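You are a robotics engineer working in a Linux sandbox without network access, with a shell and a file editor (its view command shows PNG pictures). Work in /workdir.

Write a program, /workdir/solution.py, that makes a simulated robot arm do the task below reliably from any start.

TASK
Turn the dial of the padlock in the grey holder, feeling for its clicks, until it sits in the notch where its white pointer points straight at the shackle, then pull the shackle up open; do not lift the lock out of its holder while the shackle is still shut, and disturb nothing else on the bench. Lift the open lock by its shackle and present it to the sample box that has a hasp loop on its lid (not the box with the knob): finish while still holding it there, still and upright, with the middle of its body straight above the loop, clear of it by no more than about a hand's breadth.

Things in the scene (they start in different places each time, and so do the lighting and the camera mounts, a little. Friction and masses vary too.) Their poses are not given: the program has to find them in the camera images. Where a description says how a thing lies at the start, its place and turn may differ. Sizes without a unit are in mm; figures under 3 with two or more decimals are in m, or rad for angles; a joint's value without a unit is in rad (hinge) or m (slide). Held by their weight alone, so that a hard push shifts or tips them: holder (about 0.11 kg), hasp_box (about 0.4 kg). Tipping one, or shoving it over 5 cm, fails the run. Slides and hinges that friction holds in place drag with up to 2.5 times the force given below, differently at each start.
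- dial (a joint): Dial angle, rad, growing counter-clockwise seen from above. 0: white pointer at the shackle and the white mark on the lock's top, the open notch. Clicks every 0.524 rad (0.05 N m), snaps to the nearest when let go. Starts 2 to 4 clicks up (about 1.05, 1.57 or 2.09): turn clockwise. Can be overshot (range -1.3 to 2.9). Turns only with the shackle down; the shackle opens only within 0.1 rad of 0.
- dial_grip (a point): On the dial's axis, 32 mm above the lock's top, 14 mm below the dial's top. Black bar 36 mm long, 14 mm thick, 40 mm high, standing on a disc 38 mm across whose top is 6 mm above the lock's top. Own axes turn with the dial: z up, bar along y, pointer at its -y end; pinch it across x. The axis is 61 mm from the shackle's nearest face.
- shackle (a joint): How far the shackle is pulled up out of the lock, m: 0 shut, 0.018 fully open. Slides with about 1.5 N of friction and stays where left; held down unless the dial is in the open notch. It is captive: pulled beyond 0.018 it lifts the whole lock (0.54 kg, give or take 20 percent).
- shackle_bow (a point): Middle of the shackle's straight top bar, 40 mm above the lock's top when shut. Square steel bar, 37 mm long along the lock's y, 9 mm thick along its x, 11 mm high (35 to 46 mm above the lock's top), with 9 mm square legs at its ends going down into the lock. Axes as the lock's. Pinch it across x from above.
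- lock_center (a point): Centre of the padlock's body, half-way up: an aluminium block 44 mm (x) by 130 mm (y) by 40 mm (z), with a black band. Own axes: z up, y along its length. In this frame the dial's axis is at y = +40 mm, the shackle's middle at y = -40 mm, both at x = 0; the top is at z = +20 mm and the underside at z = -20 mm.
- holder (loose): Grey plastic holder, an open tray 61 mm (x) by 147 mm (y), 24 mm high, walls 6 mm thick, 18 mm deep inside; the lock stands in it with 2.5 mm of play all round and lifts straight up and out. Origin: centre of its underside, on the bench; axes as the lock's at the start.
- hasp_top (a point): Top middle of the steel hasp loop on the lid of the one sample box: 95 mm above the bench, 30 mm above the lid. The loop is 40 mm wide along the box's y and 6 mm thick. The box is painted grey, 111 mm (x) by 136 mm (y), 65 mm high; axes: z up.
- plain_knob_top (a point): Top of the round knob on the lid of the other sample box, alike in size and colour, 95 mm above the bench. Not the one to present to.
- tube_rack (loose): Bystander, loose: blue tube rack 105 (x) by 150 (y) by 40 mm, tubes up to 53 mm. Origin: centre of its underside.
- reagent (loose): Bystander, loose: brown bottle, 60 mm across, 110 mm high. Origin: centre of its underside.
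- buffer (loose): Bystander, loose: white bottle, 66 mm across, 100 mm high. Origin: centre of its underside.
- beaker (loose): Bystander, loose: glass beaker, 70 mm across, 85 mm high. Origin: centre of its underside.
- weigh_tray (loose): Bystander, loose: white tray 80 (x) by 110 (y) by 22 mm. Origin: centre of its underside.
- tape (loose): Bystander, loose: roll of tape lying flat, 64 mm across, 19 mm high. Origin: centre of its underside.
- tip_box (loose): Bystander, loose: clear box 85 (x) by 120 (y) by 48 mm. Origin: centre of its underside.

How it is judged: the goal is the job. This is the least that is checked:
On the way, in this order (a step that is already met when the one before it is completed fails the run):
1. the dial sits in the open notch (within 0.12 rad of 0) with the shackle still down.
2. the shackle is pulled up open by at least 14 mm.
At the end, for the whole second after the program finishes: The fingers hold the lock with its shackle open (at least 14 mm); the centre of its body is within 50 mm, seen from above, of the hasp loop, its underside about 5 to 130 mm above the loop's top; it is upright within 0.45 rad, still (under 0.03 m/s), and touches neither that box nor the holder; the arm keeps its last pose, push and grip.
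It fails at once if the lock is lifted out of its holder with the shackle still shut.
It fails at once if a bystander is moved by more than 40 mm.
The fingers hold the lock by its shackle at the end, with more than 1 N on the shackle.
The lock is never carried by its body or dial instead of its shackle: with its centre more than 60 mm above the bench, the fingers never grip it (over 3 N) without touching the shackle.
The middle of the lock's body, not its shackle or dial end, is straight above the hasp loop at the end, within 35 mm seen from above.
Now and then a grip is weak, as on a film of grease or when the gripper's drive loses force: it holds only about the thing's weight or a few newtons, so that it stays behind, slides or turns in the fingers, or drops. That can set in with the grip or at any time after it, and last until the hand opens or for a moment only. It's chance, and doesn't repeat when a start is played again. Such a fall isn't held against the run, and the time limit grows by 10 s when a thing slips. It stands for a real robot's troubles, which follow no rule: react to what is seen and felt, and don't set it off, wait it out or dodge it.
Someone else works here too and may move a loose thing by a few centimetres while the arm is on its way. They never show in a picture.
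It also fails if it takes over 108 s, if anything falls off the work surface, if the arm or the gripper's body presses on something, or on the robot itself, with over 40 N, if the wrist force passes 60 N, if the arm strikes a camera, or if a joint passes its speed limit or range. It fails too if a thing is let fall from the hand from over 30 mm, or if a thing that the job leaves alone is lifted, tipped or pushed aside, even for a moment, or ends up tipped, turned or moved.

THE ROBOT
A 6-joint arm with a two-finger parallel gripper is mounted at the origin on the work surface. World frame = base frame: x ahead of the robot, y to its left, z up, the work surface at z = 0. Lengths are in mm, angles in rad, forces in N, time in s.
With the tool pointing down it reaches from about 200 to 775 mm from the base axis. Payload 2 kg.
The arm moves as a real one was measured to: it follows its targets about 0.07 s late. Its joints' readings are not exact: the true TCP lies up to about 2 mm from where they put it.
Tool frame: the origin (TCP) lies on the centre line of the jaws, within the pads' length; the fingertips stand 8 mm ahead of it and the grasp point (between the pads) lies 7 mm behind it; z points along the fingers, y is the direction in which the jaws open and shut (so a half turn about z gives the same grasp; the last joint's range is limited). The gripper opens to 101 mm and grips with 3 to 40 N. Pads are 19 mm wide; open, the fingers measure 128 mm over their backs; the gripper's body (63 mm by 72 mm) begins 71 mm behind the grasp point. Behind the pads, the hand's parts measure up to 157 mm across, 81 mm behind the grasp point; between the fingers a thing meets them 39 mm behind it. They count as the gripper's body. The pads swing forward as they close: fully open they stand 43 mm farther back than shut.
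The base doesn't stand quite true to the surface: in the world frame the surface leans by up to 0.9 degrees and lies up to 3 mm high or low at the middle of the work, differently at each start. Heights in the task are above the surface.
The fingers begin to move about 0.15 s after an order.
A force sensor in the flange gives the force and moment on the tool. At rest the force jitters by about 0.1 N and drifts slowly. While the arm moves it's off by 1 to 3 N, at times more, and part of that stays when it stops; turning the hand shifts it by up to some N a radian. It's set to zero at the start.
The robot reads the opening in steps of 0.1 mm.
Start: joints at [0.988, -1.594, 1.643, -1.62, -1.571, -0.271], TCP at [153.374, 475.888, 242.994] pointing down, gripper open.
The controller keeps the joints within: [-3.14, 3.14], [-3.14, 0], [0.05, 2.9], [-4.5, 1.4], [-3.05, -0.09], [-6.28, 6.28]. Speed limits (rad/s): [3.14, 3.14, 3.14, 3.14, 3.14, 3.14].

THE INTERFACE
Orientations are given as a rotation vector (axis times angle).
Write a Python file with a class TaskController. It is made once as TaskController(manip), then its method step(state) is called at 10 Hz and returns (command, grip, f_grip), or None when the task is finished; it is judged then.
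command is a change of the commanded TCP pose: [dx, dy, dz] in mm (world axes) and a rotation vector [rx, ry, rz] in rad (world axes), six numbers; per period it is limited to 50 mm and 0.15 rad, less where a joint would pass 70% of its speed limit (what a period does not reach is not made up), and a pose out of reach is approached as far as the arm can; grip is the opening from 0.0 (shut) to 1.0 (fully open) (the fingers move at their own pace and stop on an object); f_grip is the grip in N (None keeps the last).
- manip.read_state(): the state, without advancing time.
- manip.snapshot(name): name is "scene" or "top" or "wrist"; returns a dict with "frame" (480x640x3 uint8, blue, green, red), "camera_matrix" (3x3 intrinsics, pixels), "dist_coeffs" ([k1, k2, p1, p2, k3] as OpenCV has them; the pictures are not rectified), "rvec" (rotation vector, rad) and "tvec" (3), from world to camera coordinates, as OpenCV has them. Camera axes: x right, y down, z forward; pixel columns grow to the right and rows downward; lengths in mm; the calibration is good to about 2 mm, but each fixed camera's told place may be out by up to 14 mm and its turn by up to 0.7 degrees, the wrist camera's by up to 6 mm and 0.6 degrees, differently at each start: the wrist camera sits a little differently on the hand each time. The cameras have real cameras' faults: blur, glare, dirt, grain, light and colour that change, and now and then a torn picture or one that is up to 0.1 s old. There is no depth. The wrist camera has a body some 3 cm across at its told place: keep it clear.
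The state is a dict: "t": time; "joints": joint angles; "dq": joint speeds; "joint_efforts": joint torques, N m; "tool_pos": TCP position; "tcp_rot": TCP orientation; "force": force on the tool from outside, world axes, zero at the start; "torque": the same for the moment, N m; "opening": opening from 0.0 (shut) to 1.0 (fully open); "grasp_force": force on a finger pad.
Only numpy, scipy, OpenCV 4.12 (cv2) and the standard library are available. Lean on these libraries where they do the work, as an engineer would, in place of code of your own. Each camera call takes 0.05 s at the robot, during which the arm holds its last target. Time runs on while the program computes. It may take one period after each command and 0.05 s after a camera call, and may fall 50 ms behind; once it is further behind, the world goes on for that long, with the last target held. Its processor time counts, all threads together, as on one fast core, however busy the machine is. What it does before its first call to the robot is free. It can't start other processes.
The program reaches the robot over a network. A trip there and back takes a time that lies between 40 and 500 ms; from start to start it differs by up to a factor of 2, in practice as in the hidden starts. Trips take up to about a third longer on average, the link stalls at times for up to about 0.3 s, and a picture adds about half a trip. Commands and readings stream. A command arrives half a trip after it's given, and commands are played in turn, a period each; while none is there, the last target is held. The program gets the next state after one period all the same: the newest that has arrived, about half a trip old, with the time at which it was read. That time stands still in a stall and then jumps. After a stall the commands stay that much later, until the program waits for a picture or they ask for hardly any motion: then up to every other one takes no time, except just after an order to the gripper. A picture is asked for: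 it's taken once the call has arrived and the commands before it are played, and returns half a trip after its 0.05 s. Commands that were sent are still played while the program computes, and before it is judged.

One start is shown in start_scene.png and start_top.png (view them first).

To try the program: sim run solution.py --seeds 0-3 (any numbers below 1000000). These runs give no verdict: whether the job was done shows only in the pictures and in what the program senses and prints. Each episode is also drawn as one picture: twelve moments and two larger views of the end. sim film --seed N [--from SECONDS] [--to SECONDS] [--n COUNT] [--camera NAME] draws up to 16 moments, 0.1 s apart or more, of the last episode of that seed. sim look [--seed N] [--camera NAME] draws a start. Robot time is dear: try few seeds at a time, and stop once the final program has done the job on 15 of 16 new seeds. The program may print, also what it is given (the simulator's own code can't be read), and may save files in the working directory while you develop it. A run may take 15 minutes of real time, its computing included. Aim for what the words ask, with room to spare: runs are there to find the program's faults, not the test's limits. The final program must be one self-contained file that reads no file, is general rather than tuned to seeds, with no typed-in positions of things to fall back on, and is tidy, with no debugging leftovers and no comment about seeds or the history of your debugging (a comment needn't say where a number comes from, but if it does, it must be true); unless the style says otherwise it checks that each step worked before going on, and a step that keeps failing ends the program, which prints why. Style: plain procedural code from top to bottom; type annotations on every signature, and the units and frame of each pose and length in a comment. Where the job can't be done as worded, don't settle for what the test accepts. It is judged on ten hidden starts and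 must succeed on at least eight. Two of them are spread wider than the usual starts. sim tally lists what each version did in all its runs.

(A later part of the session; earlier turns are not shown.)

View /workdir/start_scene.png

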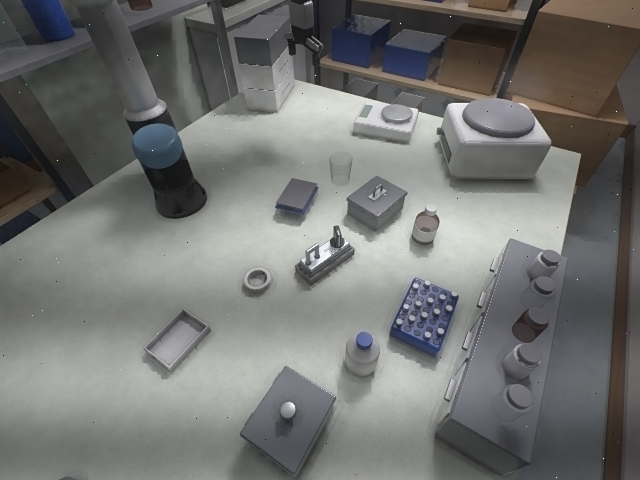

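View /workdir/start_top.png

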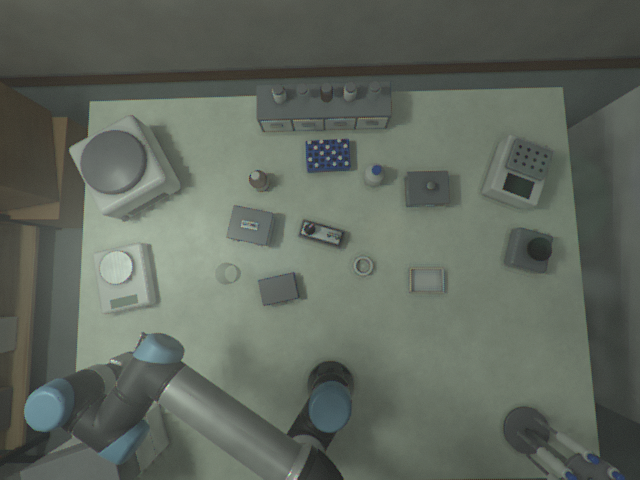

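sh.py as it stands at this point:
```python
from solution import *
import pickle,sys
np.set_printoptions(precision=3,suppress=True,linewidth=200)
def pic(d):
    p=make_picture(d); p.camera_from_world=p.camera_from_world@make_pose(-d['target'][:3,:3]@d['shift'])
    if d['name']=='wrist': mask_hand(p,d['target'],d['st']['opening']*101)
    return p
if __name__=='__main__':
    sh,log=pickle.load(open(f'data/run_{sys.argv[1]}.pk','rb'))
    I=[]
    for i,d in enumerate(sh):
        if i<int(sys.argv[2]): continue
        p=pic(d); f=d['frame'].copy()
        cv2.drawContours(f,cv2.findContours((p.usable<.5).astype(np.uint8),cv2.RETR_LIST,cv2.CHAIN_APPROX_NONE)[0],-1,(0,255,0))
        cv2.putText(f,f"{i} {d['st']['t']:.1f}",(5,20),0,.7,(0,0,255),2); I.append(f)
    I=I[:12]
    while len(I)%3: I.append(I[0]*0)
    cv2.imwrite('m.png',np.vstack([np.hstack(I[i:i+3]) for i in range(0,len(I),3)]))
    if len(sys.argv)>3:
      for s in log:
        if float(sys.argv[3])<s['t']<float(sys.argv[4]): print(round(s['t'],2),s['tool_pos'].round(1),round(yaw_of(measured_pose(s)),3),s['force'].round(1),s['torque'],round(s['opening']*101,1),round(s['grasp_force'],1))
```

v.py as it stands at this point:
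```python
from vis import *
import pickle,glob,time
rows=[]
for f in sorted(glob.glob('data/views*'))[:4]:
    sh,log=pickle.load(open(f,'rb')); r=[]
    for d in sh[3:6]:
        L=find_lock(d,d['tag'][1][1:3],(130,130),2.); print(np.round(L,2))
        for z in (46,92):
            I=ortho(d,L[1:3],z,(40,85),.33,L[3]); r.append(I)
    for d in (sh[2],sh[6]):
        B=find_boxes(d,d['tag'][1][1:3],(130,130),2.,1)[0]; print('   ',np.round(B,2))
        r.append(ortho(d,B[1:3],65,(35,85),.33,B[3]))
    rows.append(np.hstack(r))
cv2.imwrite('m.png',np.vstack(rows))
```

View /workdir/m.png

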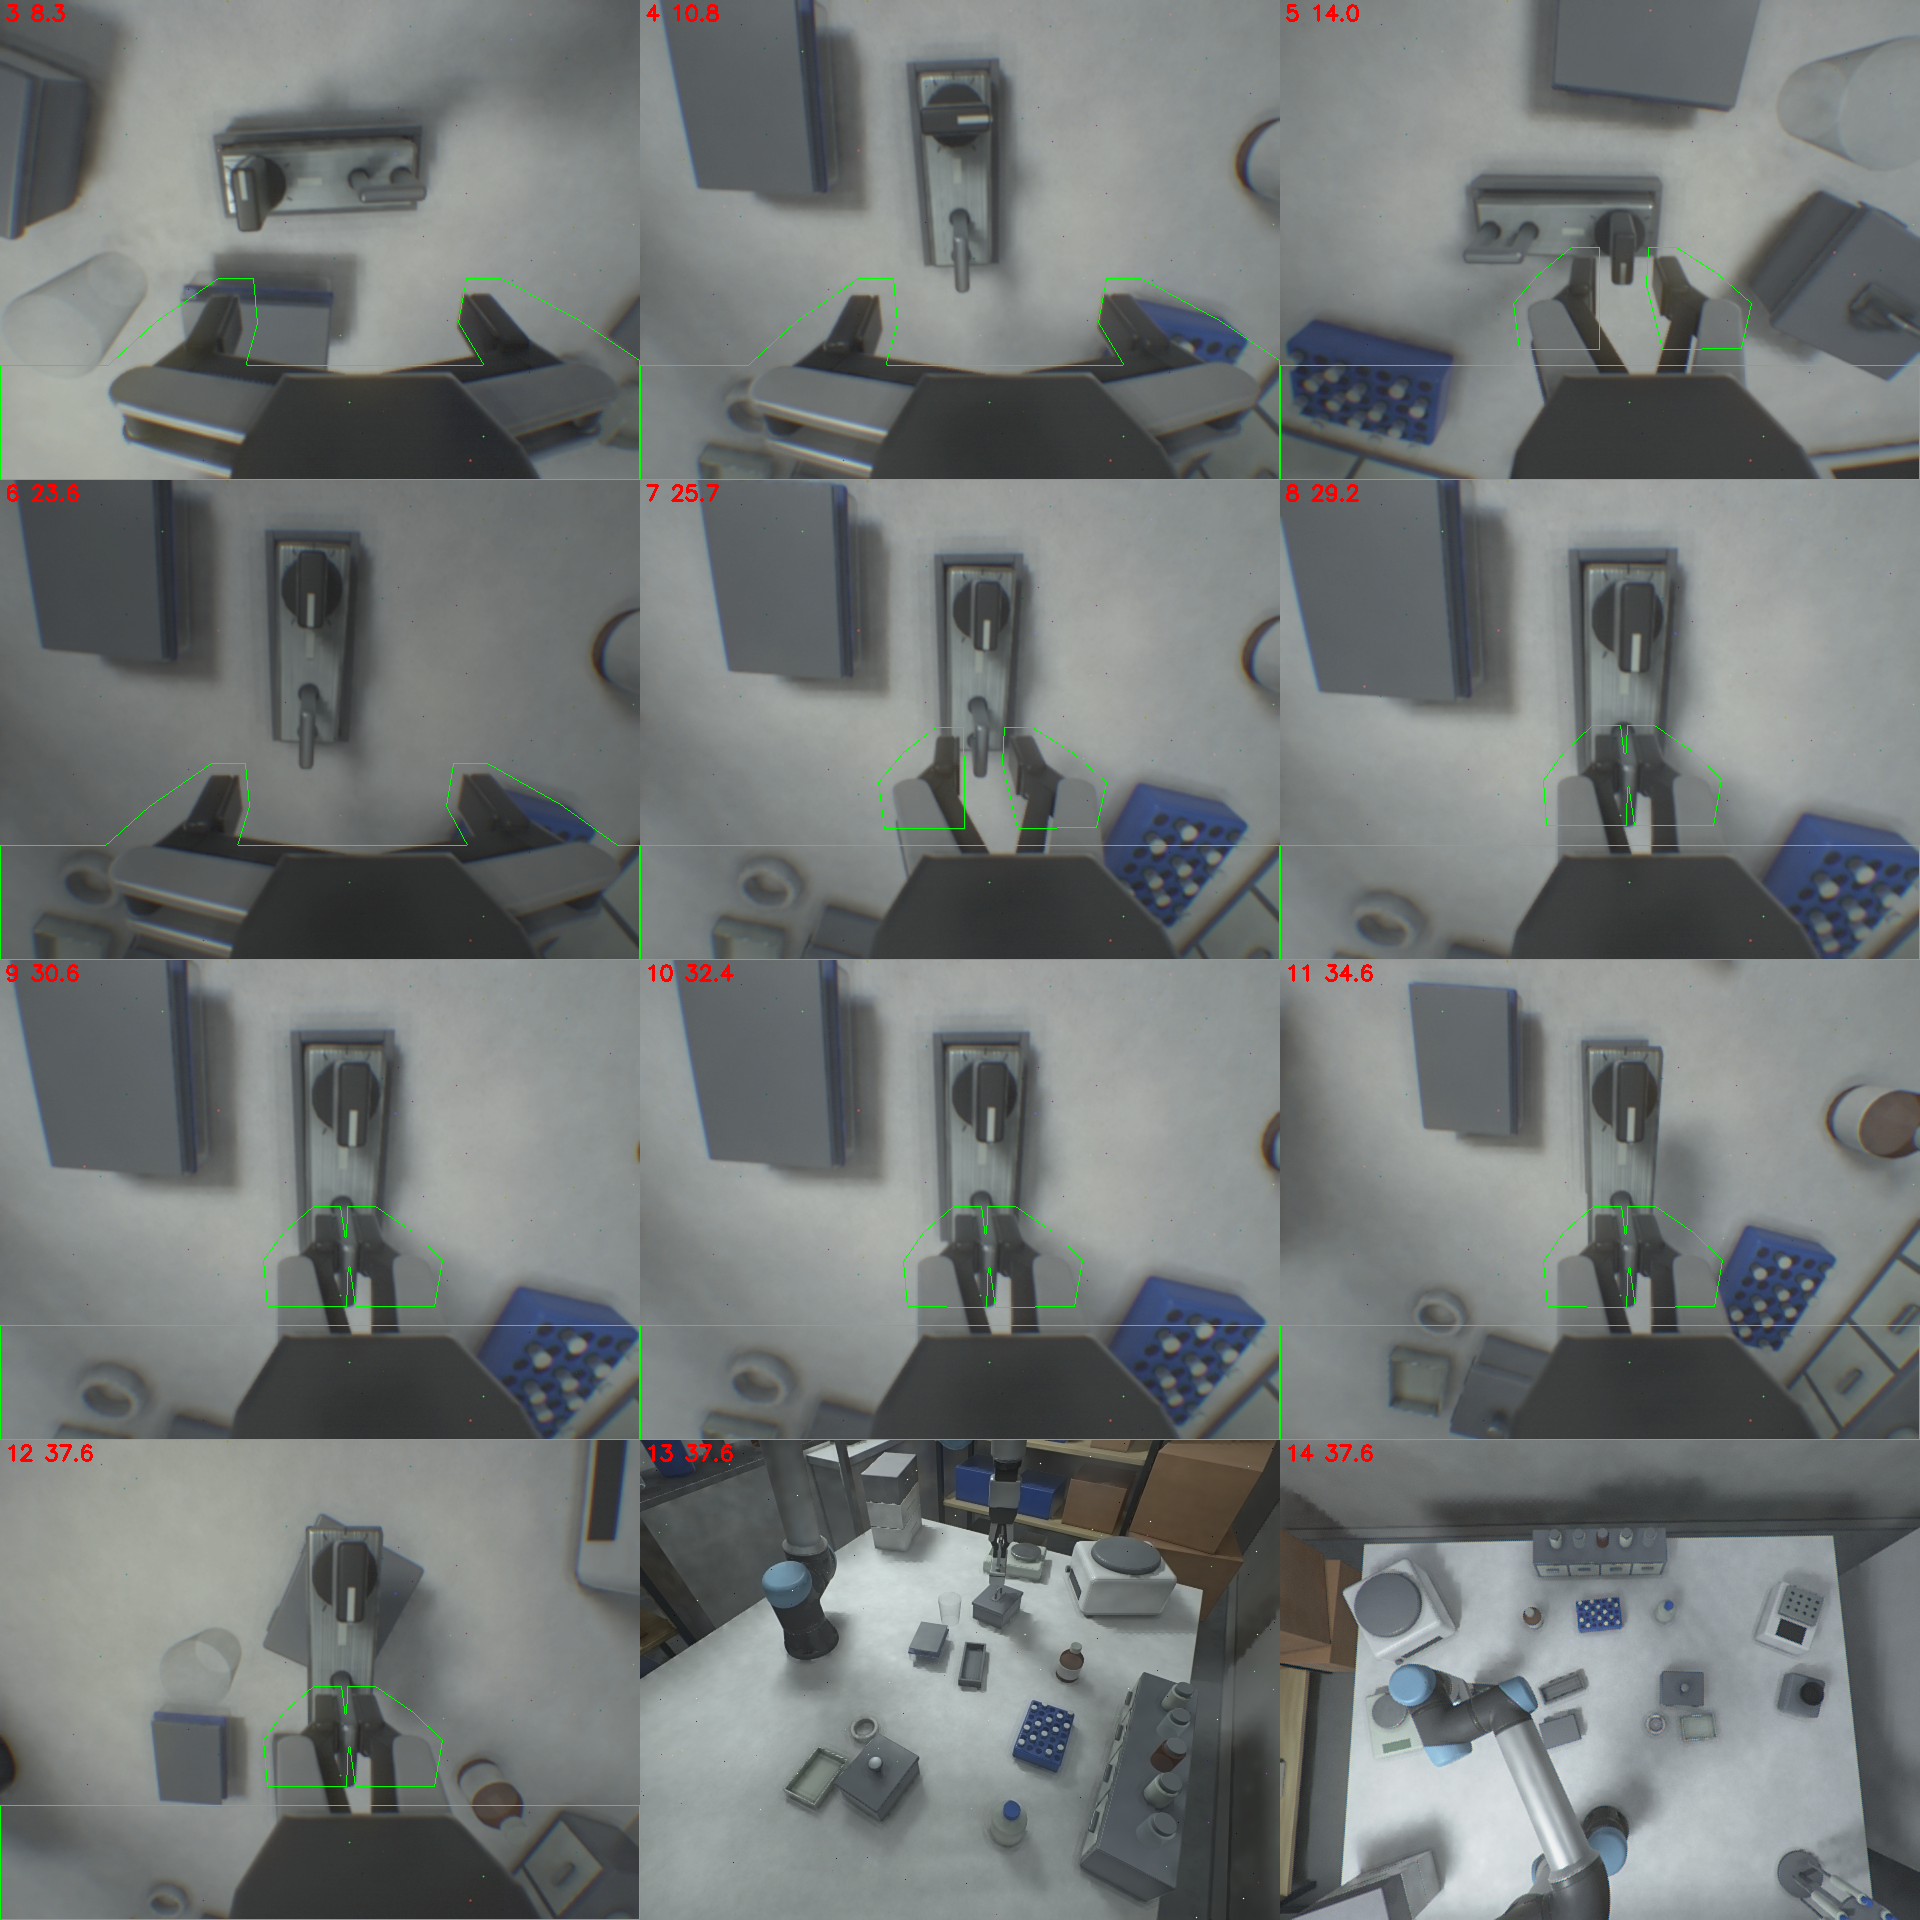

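```bash
cd /workdir; cat > ba.py <<'E'
from sh import *
import glob
sets=[]
for f in sorted(glob.glob('data/views*')):
    sh,_=pickle.load(open(f,'rb'))
    sets.append([(make_picture(d),measured_pose(d['st']),np.r_[d['tag'][1][1:3],46]) for d in sh[3:6]])
for f,idx in (('data/run_1.pk',(2,3,4,5)),('data/run_1.pk',(6,7))):
    sh,_=pickle.load(open(f,'rb')); S=[]
    for i in idx:
        p=make_picture(sh[i]); mask_hand(p,sh[i]['target'],sh[i]['st']['opening']*101); S.append((p,sh[i]['target'],np.array([463,134,46.])))
    sets.append(S)
groups=[LOCK_BODY[:,1]*0]
nb=len(LOCK_BODY)
def grp(m):
    g=np.zeros(len(m),int)
    for i,r in enumerate(m):
        if abs(r[2]+.5)<1e-6: g[i]=0 if abs(r[3])>.5 else (1 if r[4]>0 else 2)
        elif r[2]==3: g[i]=3
        elif r[2]==0 and r[6]>0: g[i]=4
        elif r[2]==0: g[i]=5 if abs(r[3])>.5 else (6 if r[4]>0 else 7)
    return g
gd=np.array([(8 if abs(r[3])>.5 else 9) if r[6]>0 else (10 if abs(r[3])>.5 else (11 if r[4]>0 else 12)) for r in DIAL_BAR])
names='side end+ end- disc collar markx mark+ mark- barx bary ptrx ptr_in ptr_out'.split()
V=[];L=[]
for k,S in enumerate(sets):
    ls=[find_lock(p,c,70,np.arange(0,6.28,.07)) for p,t,c in S]
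    L.append(ls[0]); print([round(l.pose[2,3],1) for l in ls])
    for (p,t,c),l in zip(S,ls):
        m=lock_model(apply(np.linalg.inv(l.pose),eye_of(p)),l.dial); V.append((k,p,t,l,m[:-len(DIAL_BAR)]))
n=len(sets)
def pts(x,v):
    k,p,t,l,body=v; q=x[15+13*k:28+13*k]
    b=body.copy(); g=grp(b); b[:,:3]+=b[:,3:6]*x[g][:,None]; b[g==3,2]+=x[13]
    d=DIAL_BAR.copy(); d[:,:3]+=d[:,3:6]*x[gd][:,None]; d[:,2]+=x[14]
    m=moved(np.vstack([b,moved(d,make_pose((0,40,0),L[k].dial+q[6]/50))]),nudged(L[k].pose,q[:6]/[1,1,1,50,50,50]))
    C=np.linalg.inv(p.camera_from_world)
    return moved(m,C@make_pose(q[7:10],*q[10:]/200)@p.camera_from_world)[:,:3],np.r_[g,gd]
obs=[]
for v in V:
    k,p,t,l,body=v
    m=moved(np.vstack([body,moved(DIAL_BAR,make_pose((0,40,0),l.dial))]),l.pose); off=np.arange(-3,3.01,.1)
    px,nm,ins,st=edge_strength(p,m,off); pk=np.argmax(st/(1-st)*np.exp(-.5*(off/3)**2),1)
    obs.append((px+nm*off[pk][:,None],nm,np.sqrt(st.max(1))*ins))
sig=np.r_[np.ones(15)*2,np.tile([20,20,5,9,.5,.5,9,4,4,4,1.2,1.2,1.2],n)]
def res(x): return np.concatenate([np.sum((project(v[1],pts(x,v)[0])-o[0])*o[1],1)*o[2] for v,o in zip(V,obs)]+[x/sig])
x=least_squares(res,np.zeros(len(sig)),loss='soft_l1',f_scale=2,max_nfev=8).x
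r=least_squares(res,x,loss='cauchy',f_scale=.7,max_nfev=15); x=r.x
print(dict(zip(names+['discz','barz'],x[:15].round(2).tolist())))
for k in range(n): print(L[k].pose[2,3].round(1),x[15+13*k:28+13*k].round(1))
for v,o in zip(V,obs):
    P,g=pts(x,v); e=np.sum((o[0]-project(v[1],P))*o[1],1)
    print(v[0],np.array([np.median(e[(g==j)&(o[2]>.5)]) if ((g==j)&(o[2]>.5)).any() else np.nan for j in range(13)]).round(1))
E
python3 ba.py
```

```text
[np.float64(39.7), np.float64(42.7), np.float64(49.8)]
[np.float64(40.4), np.float64(42.2), np.float64(45.4)]
[np.float64(39.1), np.float64(38.0), np.float64(41.3)]
[np.float64(42.1), np.float64(44.9), np.float64(53.2)]
[np.float64(50.4), np.float64(46.7), np.float64(53.6)]
[np.float64(47.0), np.float64(43.9), np.float64(39.7), np.float64(41.5)]
[np.float64(39.4), np.float64(48.4)]
{'side': 0.43, 'end+': -0.68, 'end-': -1.15, 'disc': -0.65, 'collar': -0.2, 'markx': 0.08, 'mark+': 0.33, 'mark-': 0.0, 'barx': -0.53, 'bary': -0.52, 'ptrx': -0.01, 'ptr_in': 0.19, 'ptr_out': -0.76, 'discz': 1.92, 'barz': 1.24}
39.7 [ 3.7  3.8  3.1 -0.7  0.   0.3  1.1 -4.6  4.1 -0.7  0.  -0.  -0.1]
40.4 [ 0.8  0.2  1.4  0.1  0.   0.3  0.7  0.2  0.8 -0.6 -0.2 -0.8 -0. ]
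39.1 [-2.2  5.7 -0.4 -0.  -0.   0.5  0.8  0.8  6.8  0.7  0.2  1.3  0.5]
42.1 [-2.8  0.7  3.5  0.3  0.1  0.3  0.2  2.9  1.7 -0.7  0.1  0.3  0.8]
50.4 [ 0.4 -2.7  0.  -0.3 -0.4  0.8  1.1 -0.8 -3.4 -0.6  0.2  0.4 -0.5]
47.0 [-4.5 -3.5  1.1  0.3 -0.1 -0.1 -0.3 -4.9  2.4  4.5  0.3  0.2  0.2]
39.4 [ 5.8  5.2  2.5 -0.7  0.4  0.2 -0.1 -6.4  5.8 -1.5 -0.3  0.1  0.1]
0 [-2.1 -1.2 -0.6  0.1 -0.1  0.2 -0.6  0.7 -0.3 -0.7 -0.1  0.1 -0.1]
0 [-0.1 -1.  -0.2  0.3 -0.1 -0.  -0.5  0.2  0.   0.5 -0.  -0.1 -0. ]
0 [ 0.1  4.9  nan -0.2  0.3 -0.   0.6 -0.3  0.7  0.9 -0.1 -0.1 -0.2]
1 [-0.1  0.7 -0.  -0.1  0.1 -0.1 -1.1  nan -0.4 -0.7  0.1 -0.4  0.3]
1 [ 0.5  0.4  1.6  0.   0.  -0.3 -1.3  0.3 -0.2  0.2 -0.   0.4 -0.8]
1 [-0.   0.5  2.1 -0.2  0.3 -0.   0.6 -0.8 -0.   0.3  0.1 -0.6 -0.3]
2 [-0.1  1.   0.9 -0.1  0.  -0.1 -0.9  0.6 -0.3 -0.6 -0.1 -0.5  3.5]
2 [ 0.6  0.3  0.2  0.2 -0.1 -0.  -0.3  0.6  0.1  0.1 -0.   0.2 -0.1]
2 [-0.3  0.8 -0.3 -0.3  0.3  0.1  0.9 -1.   0.4  0.3  0.2 -0.1  0.6]
3 [-0.5 -1.1 -0.4 -0.1 -0.  -0.2  0.6  0.1 -0.3 -0.2  0.  -0.1 -0.3]
3 [-0.  -0.6  0.4 -0.1  0.1 -0.1  0.1  0.2  0.7 -0.  -0.1  0.5  0.2]
3 [ 0.4  5.1  nan -0.5  0.2 -0.   0.1 -0.2  0.5  0.3  0.2  0.1 -0.2]
4 [ 0.1  1.4 -0.3 -0.1 -0.3  0.2 -0.6 -0.1 -0.1 -0.4  0.  -0.5  2.1]
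4 [-0.4  0.3 -0.1 -0.1 -0.3  0.   0.   0.1 -0.  -0.1 -0.1  0.2 -1. ]
4 [ 0.2  3.5  nan -0.   0.   0.   0.3 -0.7  0.7 -0.1  0.2 -0.3  0.6]
5 [-0.1  nan  3.5  0.   0.5  0.3  0.9 -0.9  0.4  0.1  0.   0.3 -0.1]
5 [ 0.2  0.1  1.8 -0.1 -0.1 -1.3  0.6  0.3  0.7  0.5 -0.1  0.9  0.3]
5 [-1.6 -0.6 -1.   0.1 -0.2 -0.7 -0.6  nan -0.   0.3  0.   0.3 -0.2]
5 [-2.8 -0.8 -0.1  0.4 -1.   0.1 -0.   0.1  0.1 -0.1 -0.1 -0.2  nan]
6 [-1.6 -0.8 -1.4  0.1  0.1  0.3  1.5 -0.1 -0.5 -0.  -0.   0.2 -0.2]
6 [ 0.2  2.8  0.7  0.3 -0.1 -0.1  nan  0.2 -0.   0.5 -0.   0.3  0.2]
```

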